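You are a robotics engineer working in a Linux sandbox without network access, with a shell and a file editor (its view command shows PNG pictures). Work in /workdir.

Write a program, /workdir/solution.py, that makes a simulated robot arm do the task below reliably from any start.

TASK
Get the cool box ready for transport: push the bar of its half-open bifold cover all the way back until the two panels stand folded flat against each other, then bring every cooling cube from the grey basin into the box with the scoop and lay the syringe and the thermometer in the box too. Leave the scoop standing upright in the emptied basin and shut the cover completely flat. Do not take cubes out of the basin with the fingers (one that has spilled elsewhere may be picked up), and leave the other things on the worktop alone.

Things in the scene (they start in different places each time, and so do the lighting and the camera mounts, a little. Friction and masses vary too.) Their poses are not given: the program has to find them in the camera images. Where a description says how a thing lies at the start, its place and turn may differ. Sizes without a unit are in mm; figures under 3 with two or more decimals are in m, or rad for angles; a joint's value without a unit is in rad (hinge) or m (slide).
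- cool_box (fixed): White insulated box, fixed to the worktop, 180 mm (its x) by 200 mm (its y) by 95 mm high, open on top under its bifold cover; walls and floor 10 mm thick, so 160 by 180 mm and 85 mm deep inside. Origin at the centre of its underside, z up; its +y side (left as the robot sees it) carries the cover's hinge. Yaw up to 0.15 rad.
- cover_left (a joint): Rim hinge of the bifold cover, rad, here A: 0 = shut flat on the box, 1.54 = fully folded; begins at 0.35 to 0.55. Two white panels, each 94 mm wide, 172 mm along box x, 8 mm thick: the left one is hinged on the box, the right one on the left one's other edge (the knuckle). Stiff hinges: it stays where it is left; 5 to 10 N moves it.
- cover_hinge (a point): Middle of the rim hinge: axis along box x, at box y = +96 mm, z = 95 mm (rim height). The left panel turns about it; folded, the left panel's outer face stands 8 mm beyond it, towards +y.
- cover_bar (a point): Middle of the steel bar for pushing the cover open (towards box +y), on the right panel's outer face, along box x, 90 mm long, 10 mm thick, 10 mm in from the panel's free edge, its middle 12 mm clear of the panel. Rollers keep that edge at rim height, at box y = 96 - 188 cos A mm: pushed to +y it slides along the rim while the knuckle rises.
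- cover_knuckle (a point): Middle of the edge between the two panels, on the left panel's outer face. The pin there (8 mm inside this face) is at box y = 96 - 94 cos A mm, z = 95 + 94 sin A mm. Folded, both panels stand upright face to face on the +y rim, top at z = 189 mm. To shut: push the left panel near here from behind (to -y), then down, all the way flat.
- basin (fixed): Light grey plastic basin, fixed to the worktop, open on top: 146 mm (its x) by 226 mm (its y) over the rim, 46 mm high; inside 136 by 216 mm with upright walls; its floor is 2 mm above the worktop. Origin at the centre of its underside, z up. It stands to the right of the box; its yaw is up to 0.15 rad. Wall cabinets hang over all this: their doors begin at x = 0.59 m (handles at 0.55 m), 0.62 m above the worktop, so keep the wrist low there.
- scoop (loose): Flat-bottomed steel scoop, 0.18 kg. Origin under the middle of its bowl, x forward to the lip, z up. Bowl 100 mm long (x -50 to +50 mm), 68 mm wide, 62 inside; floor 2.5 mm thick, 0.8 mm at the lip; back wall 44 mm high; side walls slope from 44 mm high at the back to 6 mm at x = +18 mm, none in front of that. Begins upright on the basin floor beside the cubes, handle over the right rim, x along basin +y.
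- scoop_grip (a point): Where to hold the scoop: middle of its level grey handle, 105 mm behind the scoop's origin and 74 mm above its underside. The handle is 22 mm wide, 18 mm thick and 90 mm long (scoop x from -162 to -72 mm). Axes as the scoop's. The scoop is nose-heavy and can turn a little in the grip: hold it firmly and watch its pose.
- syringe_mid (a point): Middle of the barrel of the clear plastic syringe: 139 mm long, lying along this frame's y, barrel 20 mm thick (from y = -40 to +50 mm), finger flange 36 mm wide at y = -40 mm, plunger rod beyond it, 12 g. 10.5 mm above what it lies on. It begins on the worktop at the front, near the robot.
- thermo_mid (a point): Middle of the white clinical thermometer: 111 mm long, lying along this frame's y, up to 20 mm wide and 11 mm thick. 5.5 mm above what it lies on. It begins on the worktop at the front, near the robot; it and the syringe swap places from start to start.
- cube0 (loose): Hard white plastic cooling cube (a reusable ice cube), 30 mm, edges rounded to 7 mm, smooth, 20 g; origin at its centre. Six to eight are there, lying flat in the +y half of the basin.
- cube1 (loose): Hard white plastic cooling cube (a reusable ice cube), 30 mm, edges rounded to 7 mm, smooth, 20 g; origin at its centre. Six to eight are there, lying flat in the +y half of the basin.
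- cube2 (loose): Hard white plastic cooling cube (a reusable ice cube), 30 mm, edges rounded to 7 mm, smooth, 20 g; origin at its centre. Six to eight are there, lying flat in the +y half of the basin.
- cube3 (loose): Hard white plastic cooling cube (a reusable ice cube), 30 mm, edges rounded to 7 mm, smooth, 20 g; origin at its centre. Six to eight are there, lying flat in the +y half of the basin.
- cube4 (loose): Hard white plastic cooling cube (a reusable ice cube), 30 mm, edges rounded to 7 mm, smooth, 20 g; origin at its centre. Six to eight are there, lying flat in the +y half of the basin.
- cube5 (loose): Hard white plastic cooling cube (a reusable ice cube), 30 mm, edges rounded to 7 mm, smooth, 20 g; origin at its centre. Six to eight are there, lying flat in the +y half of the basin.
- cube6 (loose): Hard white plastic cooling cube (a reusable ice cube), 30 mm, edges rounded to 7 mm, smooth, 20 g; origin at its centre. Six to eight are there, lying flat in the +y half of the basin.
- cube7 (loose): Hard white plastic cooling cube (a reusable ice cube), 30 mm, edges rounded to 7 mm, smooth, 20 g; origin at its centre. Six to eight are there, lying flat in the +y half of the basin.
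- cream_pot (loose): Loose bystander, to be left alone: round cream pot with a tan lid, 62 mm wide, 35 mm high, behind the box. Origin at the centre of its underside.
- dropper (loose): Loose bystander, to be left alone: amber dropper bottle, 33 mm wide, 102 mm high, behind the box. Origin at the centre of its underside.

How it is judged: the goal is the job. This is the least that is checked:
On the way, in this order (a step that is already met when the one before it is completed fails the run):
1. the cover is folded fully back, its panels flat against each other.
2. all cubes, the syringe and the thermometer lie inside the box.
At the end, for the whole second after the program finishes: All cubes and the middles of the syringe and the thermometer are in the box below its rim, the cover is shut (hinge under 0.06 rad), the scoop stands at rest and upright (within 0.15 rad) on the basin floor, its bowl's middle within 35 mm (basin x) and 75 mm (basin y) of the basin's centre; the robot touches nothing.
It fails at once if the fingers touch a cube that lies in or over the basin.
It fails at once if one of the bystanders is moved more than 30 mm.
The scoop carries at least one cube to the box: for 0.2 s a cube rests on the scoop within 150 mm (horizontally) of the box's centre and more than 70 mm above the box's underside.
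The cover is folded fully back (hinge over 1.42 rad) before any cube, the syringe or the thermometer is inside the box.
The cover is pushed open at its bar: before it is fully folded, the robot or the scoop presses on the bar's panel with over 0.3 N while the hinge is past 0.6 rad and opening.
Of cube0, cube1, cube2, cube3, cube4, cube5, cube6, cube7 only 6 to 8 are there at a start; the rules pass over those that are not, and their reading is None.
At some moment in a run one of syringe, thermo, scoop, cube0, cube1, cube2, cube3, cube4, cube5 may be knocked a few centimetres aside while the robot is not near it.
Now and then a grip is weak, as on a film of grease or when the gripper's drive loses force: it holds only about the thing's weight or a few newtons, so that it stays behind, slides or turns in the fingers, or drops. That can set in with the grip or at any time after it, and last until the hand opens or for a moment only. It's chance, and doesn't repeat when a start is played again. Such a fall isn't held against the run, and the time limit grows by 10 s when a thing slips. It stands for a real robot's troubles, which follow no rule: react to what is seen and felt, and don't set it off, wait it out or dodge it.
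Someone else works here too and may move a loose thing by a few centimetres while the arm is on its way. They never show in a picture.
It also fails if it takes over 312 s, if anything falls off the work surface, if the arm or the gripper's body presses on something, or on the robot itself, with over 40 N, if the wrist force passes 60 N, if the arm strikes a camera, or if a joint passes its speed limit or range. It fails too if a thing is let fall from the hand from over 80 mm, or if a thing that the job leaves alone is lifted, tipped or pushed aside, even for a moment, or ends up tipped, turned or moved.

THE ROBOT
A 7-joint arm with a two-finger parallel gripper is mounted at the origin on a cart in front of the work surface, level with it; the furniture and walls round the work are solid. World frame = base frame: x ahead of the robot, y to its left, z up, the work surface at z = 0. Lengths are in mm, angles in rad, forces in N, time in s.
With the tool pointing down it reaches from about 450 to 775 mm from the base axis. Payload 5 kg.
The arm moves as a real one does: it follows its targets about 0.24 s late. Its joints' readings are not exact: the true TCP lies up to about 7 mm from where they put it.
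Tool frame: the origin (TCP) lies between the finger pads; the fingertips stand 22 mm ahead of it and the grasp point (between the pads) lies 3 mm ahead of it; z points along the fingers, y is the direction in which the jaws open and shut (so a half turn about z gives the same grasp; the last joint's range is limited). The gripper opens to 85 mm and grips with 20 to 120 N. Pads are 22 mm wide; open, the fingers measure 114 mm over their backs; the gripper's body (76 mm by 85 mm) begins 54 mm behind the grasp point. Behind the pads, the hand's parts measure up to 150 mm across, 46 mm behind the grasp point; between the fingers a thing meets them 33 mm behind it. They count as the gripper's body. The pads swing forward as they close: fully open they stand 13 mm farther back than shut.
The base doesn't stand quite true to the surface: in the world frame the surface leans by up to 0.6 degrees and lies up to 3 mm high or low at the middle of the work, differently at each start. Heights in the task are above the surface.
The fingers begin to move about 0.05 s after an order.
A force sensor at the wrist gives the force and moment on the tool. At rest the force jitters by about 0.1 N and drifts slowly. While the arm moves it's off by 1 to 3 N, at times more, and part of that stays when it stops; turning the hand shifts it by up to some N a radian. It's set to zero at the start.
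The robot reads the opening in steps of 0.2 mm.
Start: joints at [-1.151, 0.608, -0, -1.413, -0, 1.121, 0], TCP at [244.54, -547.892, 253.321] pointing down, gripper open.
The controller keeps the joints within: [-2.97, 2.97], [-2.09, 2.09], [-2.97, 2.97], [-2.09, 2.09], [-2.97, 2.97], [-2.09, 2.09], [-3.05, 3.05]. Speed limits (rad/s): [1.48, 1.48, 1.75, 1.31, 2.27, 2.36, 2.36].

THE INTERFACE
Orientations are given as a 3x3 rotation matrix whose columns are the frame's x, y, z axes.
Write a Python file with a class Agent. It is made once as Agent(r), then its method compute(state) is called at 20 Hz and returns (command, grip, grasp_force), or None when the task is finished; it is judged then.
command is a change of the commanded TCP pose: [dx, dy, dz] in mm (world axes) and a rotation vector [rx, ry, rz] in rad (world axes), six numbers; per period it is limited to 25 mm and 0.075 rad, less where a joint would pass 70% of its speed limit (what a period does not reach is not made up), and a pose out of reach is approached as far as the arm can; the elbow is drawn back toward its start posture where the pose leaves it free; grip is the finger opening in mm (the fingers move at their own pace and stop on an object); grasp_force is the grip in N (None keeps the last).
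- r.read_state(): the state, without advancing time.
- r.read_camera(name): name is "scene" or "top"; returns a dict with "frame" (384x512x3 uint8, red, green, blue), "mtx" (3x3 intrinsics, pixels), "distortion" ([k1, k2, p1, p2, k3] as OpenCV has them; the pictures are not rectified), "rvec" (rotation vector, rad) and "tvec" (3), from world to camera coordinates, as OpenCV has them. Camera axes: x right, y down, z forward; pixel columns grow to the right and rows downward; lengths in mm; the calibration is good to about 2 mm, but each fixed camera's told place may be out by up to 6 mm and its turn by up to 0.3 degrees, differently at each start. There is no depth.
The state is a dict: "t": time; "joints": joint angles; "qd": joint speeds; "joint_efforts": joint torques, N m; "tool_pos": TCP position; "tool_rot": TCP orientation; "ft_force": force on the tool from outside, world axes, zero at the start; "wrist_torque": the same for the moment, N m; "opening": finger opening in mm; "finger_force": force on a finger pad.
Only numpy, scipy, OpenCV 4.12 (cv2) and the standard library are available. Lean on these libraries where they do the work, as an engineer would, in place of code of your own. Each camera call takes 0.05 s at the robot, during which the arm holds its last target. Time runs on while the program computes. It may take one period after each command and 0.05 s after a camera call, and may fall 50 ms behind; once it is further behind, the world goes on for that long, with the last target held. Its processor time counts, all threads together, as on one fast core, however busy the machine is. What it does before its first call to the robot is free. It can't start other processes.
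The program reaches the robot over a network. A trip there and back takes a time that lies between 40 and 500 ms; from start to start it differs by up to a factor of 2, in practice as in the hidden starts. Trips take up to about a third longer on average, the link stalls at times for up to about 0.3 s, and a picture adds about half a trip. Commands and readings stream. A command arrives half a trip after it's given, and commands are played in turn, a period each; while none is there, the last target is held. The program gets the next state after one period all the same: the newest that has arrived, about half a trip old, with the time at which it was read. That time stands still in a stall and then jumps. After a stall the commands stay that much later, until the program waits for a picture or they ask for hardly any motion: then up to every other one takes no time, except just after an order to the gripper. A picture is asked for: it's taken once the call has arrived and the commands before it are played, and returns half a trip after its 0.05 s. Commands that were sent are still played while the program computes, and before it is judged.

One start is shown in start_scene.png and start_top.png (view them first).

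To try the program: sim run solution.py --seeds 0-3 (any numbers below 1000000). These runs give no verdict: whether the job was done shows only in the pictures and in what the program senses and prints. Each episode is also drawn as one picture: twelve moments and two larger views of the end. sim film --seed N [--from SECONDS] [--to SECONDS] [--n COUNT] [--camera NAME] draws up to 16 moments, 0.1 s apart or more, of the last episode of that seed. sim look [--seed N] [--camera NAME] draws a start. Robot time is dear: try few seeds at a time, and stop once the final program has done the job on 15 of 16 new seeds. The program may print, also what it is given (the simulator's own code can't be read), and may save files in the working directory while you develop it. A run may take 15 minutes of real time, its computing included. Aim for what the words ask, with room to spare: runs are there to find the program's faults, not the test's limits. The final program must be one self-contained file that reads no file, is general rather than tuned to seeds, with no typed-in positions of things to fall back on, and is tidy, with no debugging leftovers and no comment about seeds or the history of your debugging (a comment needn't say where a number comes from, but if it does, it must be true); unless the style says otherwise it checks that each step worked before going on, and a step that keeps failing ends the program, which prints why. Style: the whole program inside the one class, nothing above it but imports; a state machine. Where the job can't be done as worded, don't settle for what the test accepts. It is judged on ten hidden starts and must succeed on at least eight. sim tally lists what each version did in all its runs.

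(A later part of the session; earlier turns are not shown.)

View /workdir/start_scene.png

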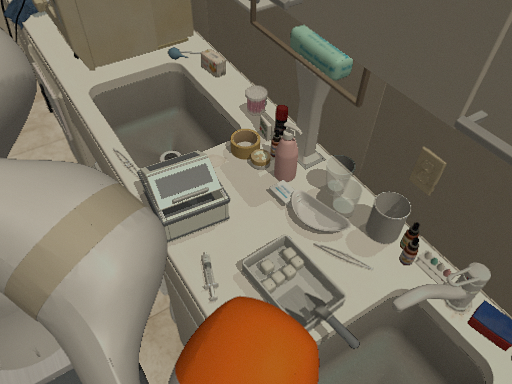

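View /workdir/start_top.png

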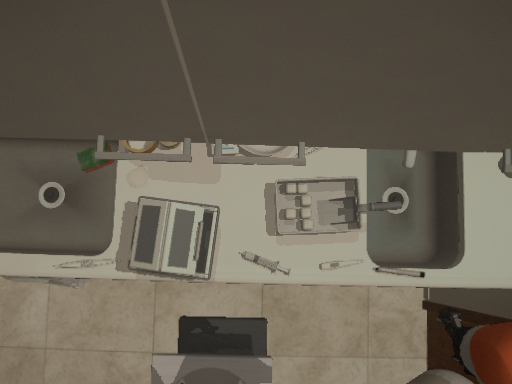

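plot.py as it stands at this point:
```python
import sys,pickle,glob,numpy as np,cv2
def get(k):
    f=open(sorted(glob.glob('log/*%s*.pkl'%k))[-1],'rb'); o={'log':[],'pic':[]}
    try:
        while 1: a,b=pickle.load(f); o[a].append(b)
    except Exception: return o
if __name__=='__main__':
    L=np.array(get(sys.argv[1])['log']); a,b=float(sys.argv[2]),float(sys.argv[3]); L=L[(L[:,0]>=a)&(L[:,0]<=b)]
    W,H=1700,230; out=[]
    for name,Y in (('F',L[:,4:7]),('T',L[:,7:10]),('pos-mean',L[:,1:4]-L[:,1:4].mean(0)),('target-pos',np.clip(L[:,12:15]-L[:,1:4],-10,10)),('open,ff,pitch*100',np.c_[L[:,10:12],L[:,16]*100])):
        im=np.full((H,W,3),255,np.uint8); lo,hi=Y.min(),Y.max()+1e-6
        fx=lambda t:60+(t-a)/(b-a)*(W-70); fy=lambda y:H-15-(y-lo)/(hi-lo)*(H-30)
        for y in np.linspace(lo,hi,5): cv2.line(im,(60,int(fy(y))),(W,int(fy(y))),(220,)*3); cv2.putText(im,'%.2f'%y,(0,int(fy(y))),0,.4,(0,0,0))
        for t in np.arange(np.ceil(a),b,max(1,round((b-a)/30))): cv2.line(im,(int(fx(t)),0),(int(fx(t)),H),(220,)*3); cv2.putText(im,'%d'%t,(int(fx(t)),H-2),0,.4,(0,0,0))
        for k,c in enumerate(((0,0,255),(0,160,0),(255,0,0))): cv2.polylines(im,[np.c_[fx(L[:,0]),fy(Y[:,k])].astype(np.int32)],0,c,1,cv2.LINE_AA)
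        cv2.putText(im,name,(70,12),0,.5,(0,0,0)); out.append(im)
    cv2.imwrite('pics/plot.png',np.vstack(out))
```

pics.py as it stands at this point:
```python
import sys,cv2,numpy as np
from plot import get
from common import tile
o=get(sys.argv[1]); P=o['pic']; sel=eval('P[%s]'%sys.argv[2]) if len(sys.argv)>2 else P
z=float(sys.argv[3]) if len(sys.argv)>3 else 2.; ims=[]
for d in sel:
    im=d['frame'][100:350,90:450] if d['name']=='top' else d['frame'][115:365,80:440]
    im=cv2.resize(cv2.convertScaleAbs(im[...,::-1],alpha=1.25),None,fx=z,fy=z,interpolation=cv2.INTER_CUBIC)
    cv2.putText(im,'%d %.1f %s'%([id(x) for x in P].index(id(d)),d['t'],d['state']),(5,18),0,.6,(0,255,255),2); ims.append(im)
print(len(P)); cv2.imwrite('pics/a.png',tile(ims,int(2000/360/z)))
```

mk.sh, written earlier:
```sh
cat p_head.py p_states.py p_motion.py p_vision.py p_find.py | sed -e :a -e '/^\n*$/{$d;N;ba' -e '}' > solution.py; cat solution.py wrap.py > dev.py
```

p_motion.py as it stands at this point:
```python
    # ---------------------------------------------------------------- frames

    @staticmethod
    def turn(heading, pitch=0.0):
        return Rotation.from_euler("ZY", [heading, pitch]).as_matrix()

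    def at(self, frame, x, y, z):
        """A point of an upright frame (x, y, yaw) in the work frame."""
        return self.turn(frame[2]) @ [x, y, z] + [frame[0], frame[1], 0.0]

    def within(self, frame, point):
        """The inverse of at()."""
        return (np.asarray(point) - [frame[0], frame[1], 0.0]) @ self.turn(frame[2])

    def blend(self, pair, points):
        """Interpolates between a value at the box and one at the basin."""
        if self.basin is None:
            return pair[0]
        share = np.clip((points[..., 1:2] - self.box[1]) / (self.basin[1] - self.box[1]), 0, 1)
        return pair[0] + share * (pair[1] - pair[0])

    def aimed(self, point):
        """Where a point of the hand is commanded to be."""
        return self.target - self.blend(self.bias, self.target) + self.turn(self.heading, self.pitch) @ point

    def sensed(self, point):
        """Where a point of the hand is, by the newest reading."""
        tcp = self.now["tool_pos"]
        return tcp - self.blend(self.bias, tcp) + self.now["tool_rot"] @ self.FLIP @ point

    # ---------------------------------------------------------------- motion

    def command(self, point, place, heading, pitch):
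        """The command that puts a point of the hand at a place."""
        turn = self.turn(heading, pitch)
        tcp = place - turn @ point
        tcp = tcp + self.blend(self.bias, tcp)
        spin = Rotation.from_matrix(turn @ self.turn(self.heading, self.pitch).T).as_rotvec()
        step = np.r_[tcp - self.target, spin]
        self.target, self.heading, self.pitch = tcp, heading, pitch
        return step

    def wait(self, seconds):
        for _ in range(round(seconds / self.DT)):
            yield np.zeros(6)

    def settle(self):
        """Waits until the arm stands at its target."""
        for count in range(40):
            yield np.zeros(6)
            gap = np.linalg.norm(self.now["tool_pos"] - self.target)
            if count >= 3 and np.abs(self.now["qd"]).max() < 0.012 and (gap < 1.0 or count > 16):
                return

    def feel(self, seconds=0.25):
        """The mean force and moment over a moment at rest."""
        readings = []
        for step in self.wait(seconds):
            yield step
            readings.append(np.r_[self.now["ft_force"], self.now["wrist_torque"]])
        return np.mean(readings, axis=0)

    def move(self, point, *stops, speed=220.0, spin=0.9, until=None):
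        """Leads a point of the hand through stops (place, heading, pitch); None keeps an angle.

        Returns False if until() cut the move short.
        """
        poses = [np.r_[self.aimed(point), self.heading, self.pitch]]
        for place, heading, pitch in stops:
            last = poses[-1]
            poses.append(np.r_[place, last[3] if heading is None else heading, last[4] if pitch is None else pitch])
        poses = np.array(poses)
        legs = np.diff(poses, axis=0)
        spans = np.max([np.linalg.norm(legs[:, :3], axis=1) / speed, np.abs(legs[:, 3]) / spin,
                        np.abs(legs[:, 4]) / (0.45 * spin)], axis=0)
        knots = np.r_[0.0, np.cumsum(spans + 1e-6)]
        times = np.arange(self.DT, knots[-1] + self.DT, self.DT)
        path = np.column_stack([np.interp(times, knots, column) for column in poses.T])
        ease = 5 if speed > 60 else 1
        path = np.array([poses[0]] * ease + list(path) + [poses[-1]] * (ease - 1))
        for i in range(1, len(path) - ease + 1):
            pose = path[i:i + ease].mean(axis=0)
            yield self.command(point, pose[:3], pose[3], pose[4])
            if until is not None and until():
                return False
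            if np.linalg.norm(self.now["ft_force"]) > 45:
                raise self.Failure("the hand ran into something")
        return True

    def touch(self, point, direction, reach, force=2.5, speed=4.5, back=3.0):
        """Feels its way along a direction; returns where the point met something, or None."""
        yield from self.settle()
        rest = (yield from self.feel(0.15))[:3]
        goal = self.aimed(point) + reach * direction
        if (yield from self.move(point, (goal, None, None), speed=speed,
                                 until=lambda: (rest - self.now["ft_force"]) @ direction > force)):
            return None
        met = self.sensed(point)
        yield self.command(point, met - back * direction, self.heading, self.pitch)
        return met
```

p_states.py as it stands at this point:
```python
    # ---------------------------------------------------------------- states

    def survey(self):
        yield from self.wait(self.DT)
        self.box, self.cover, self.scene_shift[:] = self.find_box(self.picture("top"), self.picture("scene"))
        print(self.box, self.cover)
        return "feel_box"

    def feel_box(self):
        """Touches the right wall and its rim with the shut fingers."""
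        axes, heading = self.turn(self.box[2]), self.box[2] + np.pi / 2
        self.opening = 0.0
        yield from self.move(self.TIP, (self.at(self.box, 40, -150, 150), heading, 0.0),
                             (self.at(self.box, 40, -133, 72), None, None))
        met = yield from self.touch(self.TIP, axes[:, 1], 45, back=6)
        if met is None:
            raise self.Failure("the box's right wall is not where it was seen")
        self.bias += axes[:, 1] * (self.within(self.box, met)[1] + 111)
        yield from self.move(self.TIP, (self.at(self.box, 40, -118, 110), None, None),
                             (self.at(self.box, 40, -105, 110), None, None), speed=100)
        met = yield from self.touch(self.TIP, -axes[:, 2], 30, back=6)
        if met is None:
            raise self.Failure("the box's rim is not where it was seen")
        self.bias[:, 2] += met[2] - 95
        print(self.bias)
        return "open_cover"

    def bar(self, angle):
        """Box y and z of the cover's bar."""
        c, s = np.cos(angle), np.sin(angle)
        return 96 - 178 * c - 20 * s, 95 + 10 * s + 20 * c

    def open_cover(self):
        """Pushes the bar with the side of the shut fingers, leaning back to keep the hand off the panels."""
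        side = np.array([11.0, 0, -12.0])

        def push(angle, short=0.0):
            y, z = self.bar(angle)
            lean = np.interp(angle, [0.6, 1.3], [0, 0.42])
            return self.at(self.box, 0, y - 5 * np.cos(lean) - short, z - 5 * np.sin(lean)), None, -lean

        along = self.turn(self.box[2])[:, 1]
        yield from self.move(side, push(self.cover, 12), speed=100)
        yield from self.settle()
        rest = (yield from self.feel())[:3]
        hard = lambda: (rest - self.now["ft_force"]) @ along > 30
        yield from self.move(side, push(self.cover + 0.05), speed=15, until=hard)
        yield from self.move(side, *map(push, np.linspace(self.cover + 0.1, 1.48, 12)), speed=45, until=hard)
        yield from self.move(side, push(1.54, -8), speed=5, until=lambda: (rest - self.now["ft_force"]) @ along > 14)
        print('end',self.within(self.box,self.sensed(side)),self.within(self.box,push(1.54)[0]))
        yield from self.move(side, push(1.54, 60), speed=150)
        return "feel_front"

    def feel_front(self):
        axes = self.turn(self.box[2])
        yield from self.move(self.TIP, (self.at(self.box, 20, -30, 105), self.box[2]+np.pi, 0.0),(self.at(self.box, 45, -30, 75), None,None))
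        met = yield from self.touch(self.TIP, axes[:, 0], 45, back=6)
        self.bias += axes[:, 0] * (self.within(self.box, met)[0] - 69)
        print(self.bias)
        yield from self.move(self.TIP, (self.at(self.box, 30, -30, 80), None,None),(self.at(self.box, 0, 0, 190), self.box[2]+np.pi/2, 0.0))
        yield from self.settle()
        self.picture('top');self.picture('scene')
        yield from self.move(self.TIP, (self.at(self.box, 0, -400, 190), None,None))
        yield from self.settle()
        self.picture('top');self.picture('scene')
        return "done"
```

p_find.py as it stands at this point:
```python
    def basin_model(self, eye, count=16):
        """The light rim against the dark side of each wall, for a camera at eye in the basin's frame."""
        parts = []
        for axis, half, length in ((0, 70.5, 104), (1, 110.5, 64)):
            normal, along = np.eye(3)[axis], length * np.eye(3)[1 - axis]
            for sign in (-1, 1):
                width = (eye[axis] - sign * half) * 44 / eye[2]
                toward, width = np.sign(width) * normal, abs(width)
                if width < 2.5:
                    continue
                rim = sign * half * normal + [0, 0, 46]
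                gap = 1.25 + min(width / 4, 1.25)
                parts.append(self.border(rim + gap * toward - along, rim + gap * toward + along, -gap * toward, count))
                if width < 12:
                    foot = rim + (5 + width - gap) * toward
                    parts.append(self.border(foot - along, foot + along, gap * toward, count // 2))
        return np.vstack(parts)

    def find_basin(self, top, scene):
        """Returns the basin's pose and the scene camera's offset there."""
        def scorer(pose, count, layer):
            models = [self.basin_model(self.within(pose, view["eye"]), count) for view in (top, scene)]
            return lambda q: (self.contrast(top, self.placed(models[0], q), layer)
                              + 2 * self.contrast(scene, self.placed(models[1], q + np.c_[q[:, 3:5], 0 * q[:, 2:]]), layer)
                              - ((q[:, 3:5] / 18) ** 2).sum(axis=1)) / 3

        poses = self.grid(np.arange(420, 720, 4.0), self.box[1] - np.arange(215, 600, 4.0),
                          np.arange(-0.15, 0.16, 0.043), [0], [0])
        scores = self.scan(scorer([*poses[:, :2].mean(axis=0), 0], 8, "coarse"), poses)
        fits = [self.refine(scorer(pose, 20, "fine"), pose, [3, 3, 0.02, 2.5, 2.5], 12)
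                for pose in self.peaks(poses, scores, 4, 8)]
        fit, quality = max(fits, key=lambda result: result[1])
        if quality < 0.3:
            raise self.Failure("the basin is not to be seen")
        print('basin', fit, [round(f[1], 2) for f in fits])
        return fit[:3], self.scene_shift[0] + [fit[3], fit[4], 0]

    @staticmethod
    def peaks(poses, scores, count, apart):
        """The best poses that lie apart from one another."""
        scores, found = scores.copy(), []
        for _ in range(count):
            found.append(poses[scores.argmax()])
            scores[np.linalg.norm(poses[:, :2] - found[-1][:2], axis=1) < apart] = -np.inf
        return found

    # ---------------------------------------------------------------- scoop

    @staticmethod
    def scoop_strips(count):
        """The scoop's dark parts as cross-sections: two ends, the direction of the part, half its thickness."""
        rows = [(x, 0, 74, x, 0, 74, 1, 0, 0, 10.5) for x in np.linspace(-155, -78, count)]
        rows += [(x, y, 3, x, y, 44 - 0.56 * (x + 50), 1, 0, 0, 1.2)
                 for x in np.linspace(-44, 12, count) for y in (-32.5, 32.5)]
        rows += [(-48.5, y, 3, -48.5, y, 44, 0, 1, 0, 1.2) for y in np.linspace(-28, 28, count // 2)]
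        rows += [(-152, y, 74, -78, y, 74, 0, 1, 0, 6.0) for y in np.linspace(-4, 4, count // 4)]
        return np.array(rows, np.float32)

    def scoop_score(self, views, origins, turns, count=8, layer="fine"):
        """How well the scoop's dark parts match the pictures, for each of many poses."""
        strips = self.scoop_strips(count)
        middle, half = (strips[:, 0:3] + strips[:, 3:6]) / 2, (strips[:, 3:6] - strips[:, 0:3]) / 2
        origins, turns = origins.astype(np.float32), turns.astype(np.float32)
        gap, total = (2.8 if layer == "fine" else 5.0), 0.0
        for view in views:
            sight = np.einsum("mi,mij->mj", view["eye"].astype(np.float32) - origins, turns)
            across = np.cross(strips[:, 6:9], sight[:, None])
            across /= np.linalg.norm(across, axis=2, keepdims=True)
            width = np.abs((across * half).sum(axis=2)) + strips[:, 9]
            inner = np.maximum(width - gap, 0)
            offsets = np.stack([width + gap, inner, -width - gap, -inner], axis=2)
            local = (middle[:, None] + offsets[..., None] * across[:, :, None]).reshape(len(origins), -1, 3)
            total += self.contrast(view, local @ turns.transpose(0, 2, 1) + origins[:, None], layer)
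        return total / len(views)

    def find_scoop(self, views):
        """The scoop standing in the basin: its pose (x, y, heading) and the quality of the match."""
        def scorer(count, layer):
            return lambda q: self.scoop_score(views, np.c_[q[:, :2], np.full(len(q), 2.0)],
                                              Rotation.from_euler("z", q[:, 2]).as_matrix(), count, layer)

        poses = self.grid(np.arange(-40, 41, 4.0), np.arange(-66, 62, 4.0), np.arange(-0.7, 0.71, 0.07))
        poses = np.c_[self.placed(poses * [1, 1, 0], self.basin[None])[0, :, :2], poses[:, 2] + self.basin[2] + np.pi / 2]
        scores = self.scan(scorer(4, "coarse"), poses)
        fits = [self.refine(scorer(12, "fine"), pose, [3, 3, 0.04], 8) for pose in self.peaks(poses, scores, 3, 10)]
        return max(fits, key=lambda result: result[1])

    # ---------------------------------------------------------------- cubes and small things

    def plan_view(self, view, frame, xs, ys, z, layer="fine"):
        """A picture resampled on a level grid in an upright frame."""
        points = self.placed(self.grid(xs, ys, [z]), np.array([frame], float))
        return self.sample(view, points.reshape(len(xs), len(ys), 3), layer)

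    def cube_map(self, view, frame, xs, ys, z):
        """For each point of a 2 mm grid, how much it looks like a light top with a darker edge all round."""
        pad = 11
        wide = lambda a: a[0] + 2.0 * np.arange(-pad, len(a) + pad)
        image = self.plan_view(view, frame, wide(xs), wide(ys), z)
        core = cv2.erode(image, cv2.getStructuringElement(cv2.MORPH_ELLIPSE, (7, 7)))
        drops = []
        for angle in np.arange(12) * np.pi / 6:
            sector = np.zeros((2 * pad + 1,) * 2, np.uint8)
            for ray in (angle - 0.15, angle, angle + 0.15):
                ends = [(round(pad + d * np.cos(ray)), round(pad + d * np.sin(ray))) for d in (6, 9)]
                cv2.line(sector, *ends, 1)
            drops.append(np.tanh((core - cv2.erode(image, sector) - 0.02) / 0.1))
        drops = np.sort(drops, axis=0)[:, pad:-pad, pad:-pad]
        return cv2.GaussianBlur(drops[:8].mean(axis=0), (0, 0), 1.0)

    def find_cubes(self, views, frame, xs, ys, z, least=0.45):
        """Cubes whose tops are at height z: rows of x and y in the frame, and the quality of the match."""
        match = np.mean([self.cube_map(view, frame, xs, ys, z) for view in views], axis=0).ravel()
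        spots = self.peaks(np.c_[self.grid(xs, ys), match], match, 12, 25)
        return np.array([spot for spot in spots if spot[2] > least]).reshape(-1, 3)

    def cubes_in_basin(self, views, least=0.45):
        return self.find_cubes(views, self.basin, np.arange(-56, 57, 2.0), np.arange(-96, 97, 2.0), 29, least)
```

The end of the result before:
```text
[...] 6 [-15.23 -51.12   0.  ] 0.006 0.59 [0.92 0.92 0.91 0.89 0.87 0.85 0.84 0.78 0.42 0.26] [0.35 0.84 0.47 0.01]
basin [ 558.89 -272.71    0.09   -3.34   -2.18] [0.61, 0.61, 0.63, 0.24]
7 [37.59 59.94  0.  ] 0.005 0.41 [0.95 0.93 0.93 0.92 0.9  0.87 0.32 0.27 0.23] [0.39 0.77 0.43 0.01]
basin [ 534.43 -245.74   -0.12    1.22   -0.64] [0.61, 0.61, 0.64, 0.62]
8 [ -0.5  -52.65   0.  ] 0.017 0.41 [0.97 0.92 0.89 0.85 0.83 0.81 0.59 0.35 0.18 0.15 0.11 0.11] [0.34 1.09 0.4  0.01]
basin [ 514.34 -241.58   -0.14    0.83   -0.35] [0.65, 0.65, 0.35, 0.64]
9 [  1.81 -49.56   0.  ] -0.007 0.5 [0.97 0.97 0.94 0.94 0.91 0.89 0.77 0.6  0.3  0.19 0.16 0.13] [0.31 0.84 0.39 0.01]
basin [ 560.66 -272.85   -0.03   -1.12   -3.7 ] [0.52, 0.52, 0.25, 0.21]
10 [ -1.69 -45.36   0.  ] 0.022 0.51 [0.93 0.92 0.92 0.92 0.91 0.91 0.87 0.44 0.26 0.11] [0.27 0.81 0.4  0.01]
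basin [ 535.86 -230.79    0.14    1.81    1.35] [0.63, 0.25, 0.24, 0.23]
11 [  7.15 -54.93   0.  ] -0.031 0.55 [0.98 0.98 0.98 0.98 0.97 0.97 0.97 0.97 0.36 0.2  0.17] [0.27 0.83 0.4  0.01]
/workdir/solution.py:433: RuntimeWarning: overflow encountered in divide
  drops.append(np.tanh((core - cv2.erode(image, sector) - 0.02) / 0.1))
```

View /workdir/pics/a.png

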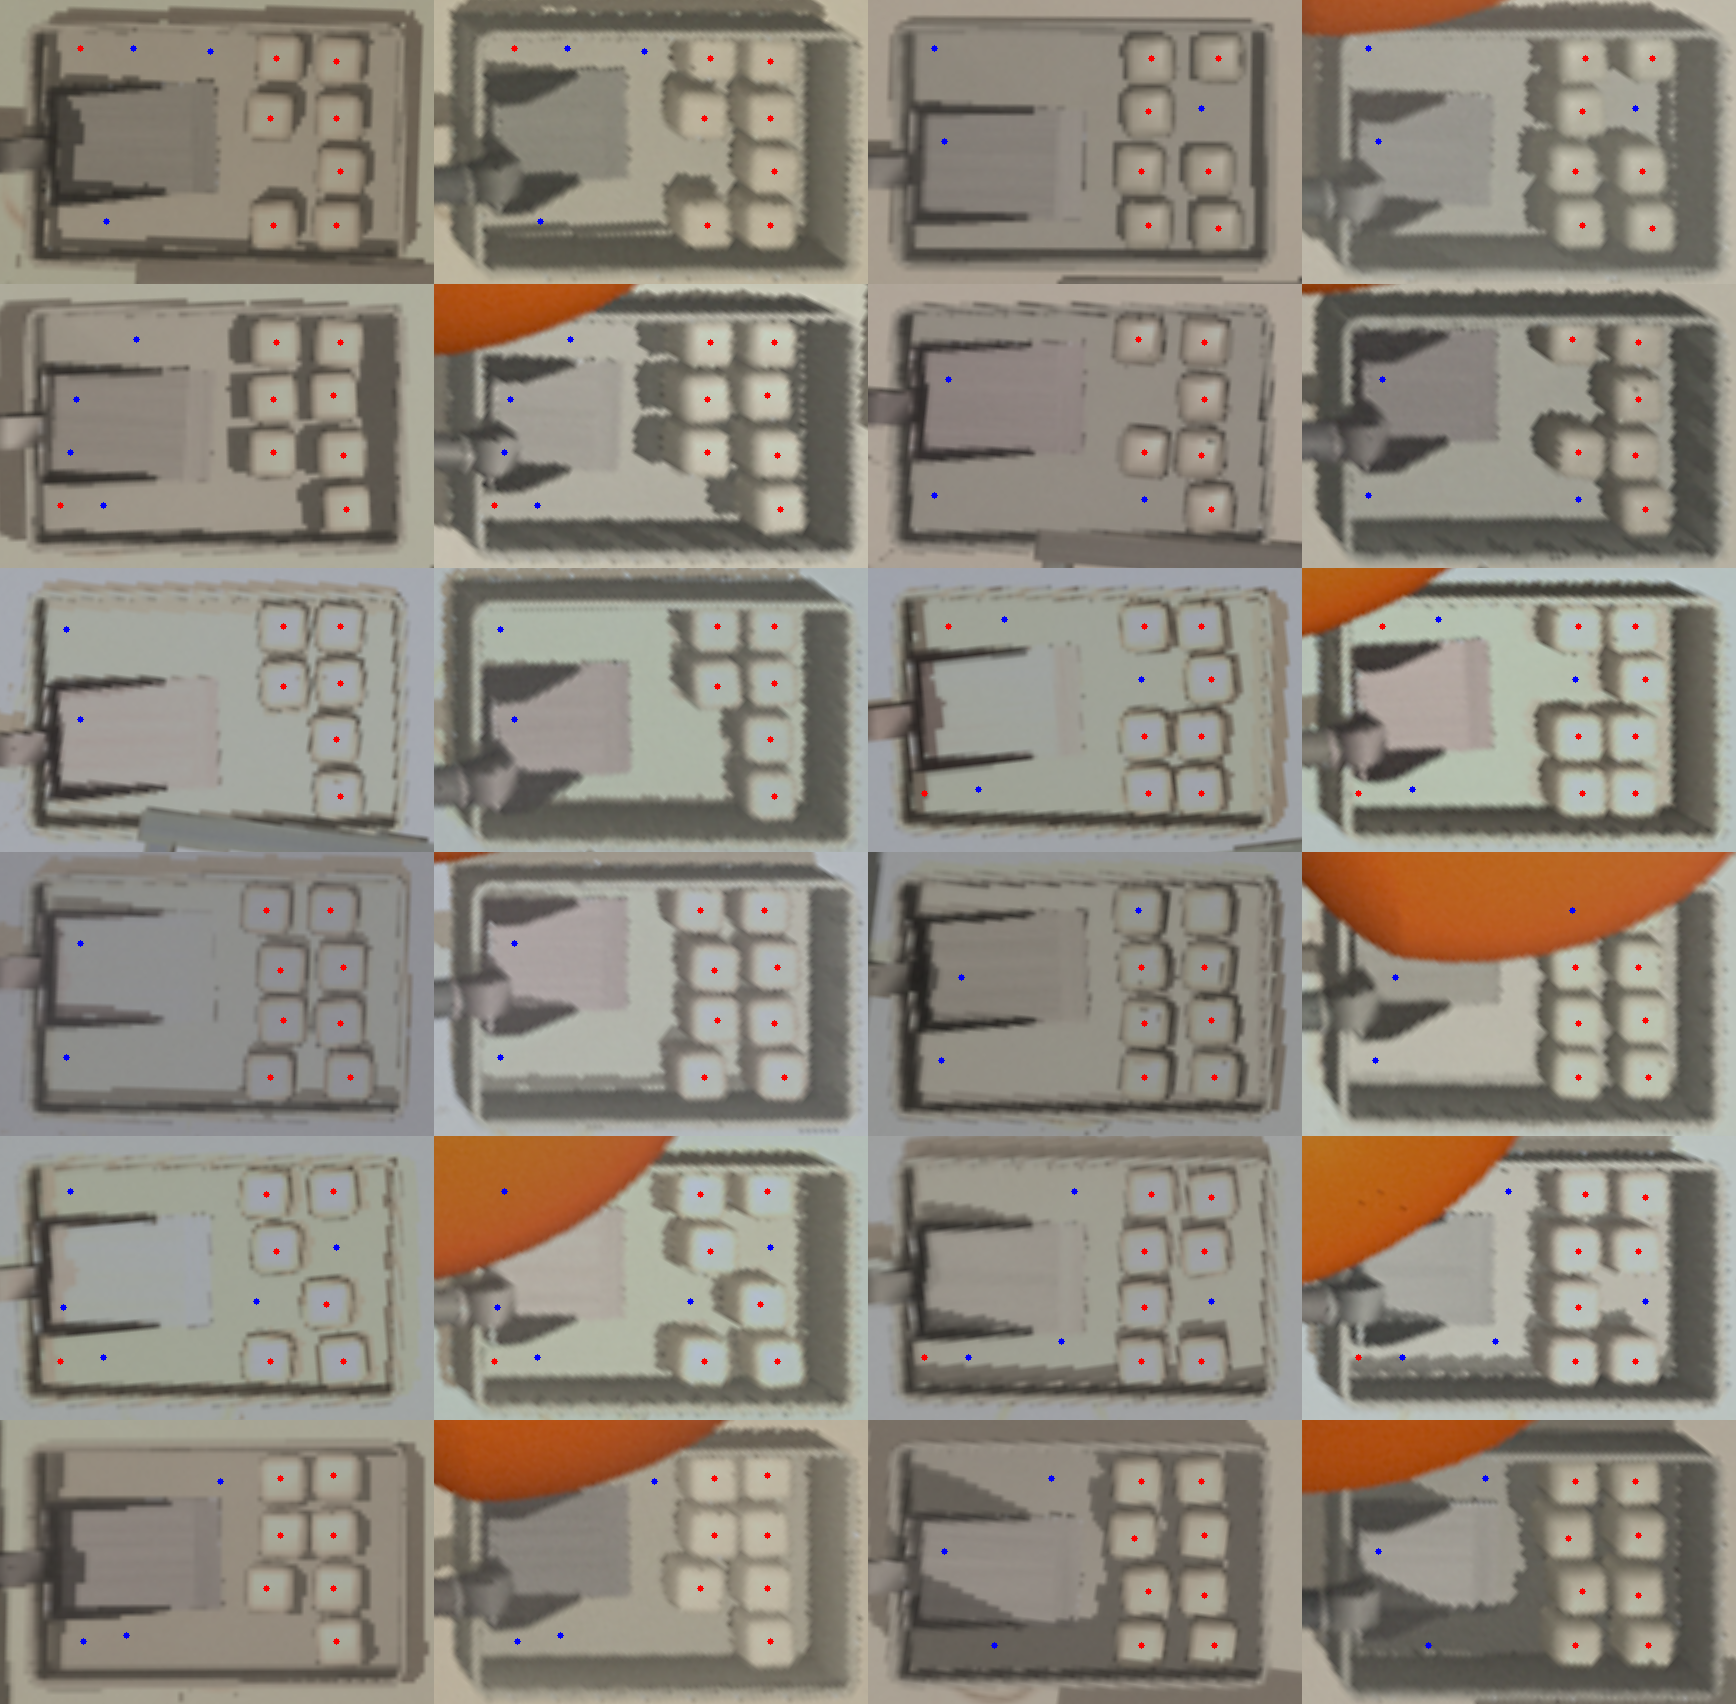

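```bash
cd /workdir; python3 - <<'E'
s=open('p_motion.py').read()
s=s[:s.index("    def touch(")]+'''    def creep(self, point, direction, reach, force, lead):
        """Pushes a point along a direction until it meets a force; returns where, or None.

        The target never runs more than lead ahead of the readings. That sets the speed and bounds
        the force, however late the readings come.
        """
        start, gone = self.aimed(point), 0.0
        for _ in range(round(30 * reach / lead) + 20):
            if gone >= reach:
                break
            gone = min(gone + 0.15 * lead, (self.sensed(point) - start) @ direction + lead, reach)
            yield self.command(point, start + gone * direction, self.heading, self.pitch)
            if self.resistance(direction) > force:
                return self.sensed(point)
        return None

    def resistance(self, direction):
        return (self.rest[:3] - self.now["ft_force"]) @ direction

    def tare(self):
        yield from self.settle()
        self.rest = yield from self.feel(0.15)

    def touch(self, point, direction, reach, force=2.5, lead=2.4, back=4.0):
        """Feels its way along a direction and backs off; returns where the point met something, or None."""
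        yield from self.tare()
        met = yield from self.creep(point, direction, reach, force, lead)
        if met is not None:
            yield self.command(point, met - back * direction, self.heading, self.pitch)
        return met

'''
open('p_motion.py','w').write(s)
s=open('p_states.py').read()
s=s.replace("-axes[:, 2], 30, back=6)","-axes[:, 2], 30, lead=1.5)")
s=s[:s.index("        yield from self.move(self.TIP, (self.at(self.box, 30, -30, 80)")]+'''        yield from self.move(self.TIP, (self.at(self.box, 30, -30, 80), None,None),(self.at(self.box, 0, 0, 150), self.box[2]+np.pi/2, 0.0))
        return "take_scoop"

    def look(self):
        return [self.picture("top"), self.picture("scene")]

    def take_scoop(self):
        self.opening=70
        views=self.look()
        self.basin, self.scene_shift[1] = self.find_basin(*views)
        pose,q=self.find_scoop(views); print('scoop',pose,q, self.cubes_in_basin(views))
        G=np.array([0,0,-3.])
        yield from self.move(G,(self.at(pose,-95,0,150),pose[2],0.),(self.at(pose,-95,0,120),None,None))
        yield from self.tare()
        print('again',self.find_scoop(self.look()[1:]))
        yield from self.move(G,(self.at(pose,-95,0,76),None,None),speed=80)
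        yield from self.tare(); print(self.rest)
        self.opening,self.squeeze=0.,120.
        yield from self.wait(1)
        print(self.now['opening'],self.now['finger_force'],(yield from self.feel()))
        lip=np.array([145.,0,-77]); h=self.basin[2]+np.pi/2; B=lambda x,y,z:self.at(self.basin,x,y,z); ax=self.turn(self.basin[2])
        W=lambda m: None if m is None else self.within(self.basin,m)
        yield from self.move(lip,(self.aimed(lip)+[0,0,8],None,None),speed=50)
        yield from self.tare(); print('lifted',self.rest)
        yield from self.move(lip,(B(27,6,10),h,0.),speed=50)
        met=yield from self.touch(lip,ax[:,0],14,force=1.5,back=1.5); print('side',W(met))
        self.bias[1]+=ax[:,0]*(W(met)[0]-34)
        for lane in (32.5,-32.5,0,32.5):
            yield from self.move(lip,(B(lane,6,8),h,0.06),speed=80)
            met=yield from self.touch(lip,-ax[:,2],14,force=1.0,lead=2,back=0); print('floor',W(met))
            yield from self.settle(); print((yield from self.feel())-self.rest)
            self.picture('scene')
            met=yield from self.creep(lip,ax[:,1],92,10,7); print('push',W(met))
            if met is None: met=yield from self.creep(lip,ax[:,1],20,6,2.5); print('wall',W(met))
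            y=W(met)[1]-1.5; z=W(met)[2]
            yield self.command(lip,B(lane,y,z),h,self.pitch)
            self.picture('scene')
            yield from self.move(lip,(B(lane,y,z+1),h,0),(B(lane,y,z+14),h,-.1),(B(lane,y,z+42),h,-.3),speed=50,spin=.6)
            yield from self.tare(); print('load',self.rest)
            self.look()
            X=lambda x,y,z:self.at(self.box,x,y,z); hb=self.box[2]+np.pi/2; x=lane
            yield from self.move(lip,(B(lane,y,140),h,-.25),(X(x,48,140),hb,-.25),(X(x,48,110),hb,-.05),(X(x,48,62),hb,.08),speed=150)
            yield from self.move(lip,(X(x,45,58),hb,.45),(X(x,25,58),hb,.65),speed=80)
            yield from self.wait(.3)
            yield from self.move(lip,(X(x,15,125),hb,.5),(X(x,15,125),hb,.3))
            yield from self.tare(); print('empty',self.rest)
            print(self.cubes_in_basin(self.look(),.3))
            yield from self.move(lip,(X(x,-110,120),hb,.1),(B(0,6,70),h,.06),(B(0,6,50),h,.06))
        yield from self.tare()
        self.look()
        return "done"
'''
open('p_states.py','w').write(s)
s=open('p_find.py').read()
s=s.replace("image = self.plan_view(view, frame, wide(xs), wide(ys), z)","image = self.plan_view(view, frame, wide(xs), wide(ys), z)\n        edge = {\"borderType\": cv2.BORDER_REPLICATE}").replace("cv2.erode(image, sector)","cv2.erode(image, sector, **edge)")
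open('p_find.py','w').write(s)
E
sh mk.sh; time sim run dev.py --seeds 0;  python3 plot.py _ 30 90; python3 pics.py _ 6: 1.38
```

View /workdir/pics/plot.png

View /workdir/pics/a.png

```text
seed 0: ran (154.62 s, 0.89 s of it while the program computed)
  peaks (forces smoothed over 0.04 s; joint_speed as a share of its limit): {'wrist_N': 29.81, 'joint_speed': 0.53}; upsets: ['thermo knocked at 43.0 s']
  printed:
    log 220893_1397
       0.0 s  survey
    [509.62 123.91  -0.15] 0.5299431358379716
       0.0 s  feel_box
    [[-0.48 -3.15  6.46]
     [-0.48 -3.15  6.46]]
      12.9 s  open_cover
    end [  0.03  66.21 103.82] [  0.    65.96 103.57]
      21.6 s  feel_front
    [[-1.5  -2.99  6.46]
     [-1.5  -2.99  6.46]]
      34.5 s  take_scoop
    basin [ 575.1  -224.57    0.01   -1.53   -4.33] [0.66, 0.4, 0.66, 0.34]
    scoop [ 590.75 -275.11    1.53] 0.6238899827003479 [[ 50.    38.     0.97]
     [ 52.    80.     0.97]
     [ 18.    34.     0.96]
     [ 18.    74.     0.94]
     [-50.    80.     0.92]
     [-50.    40.     0.91]
     [-18.    38.     0.86]]
    again (array([ 589.09, -266.86,    1.55]), 0.42359182238578796)
    [ 0.27 -0.03  0.29  0.   -0.02  0.  ]
    20.003 117.15339303016663 [-0.19  0.55  4.01  0.24 -0.01  0.02]
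    lifted [-0.12  0.09 -1.65 -0.12 -0.   -0.  ]
    side [34.29  6.03  9.92]
    floor [32.44  6.02  2.47]
    [ 0.05  0.48  1.39  0.22 -0.04 -0.  ]
    push None
    wall [ 32.5  111.72   2.55]
    load [-0.11  0.24 -2.28 -0.68 -0.01  0.  ]
    empty [ 0.22  0.08 -1.39  0.35 -0.07  0.  ]
    [[-50.    80.     0.92]
     [-50.    38.     0.91]
     [-18.    38.     0.72]]
    floor [-32.56   6.01   7.45]
    [-0.    0.24  1.66  0.23 -0.03 -0.01]
    push None
    wall [-32.44 114.58   7.53]
    load [ 0.03 -6.37 -3.32 -2.4  -0.04  0.07]
    empty [ 0.12  0.36 -1.61  0.37 -0.07  0.01]
    []
    floor [0.14 5.86 7.96]
    [ 0.39  2.19  0.83  0.66 -0.06  0.01]
    push None
    wall [  0.5  115.11   8.31]
    load [ 0.27 -3.87 -2.07 -1.69 -0.03  0.05]
    empty [ 0.13  0.26 -1.87  0.37 -0.07  0.01]
    []
    floor [32.6   5.85  7.99]
    [ 0.94  2.07  0.82  0.58 -0.21 -0.06]
    push None
    wall [ 32.96 115.15   8.39]
    load [ 0.19 -2.97 -2.   -1.48 -0.03  0.04]
    empty [ 0.17  0.68 -1.62  0.38 -0.07  0.01]
    []
seed 0 drawn, picture: /workdir/pics/film_16_0.png
1 run
32

real	7m5.511s
user	0m0.059s
sys	0m0.024s
```

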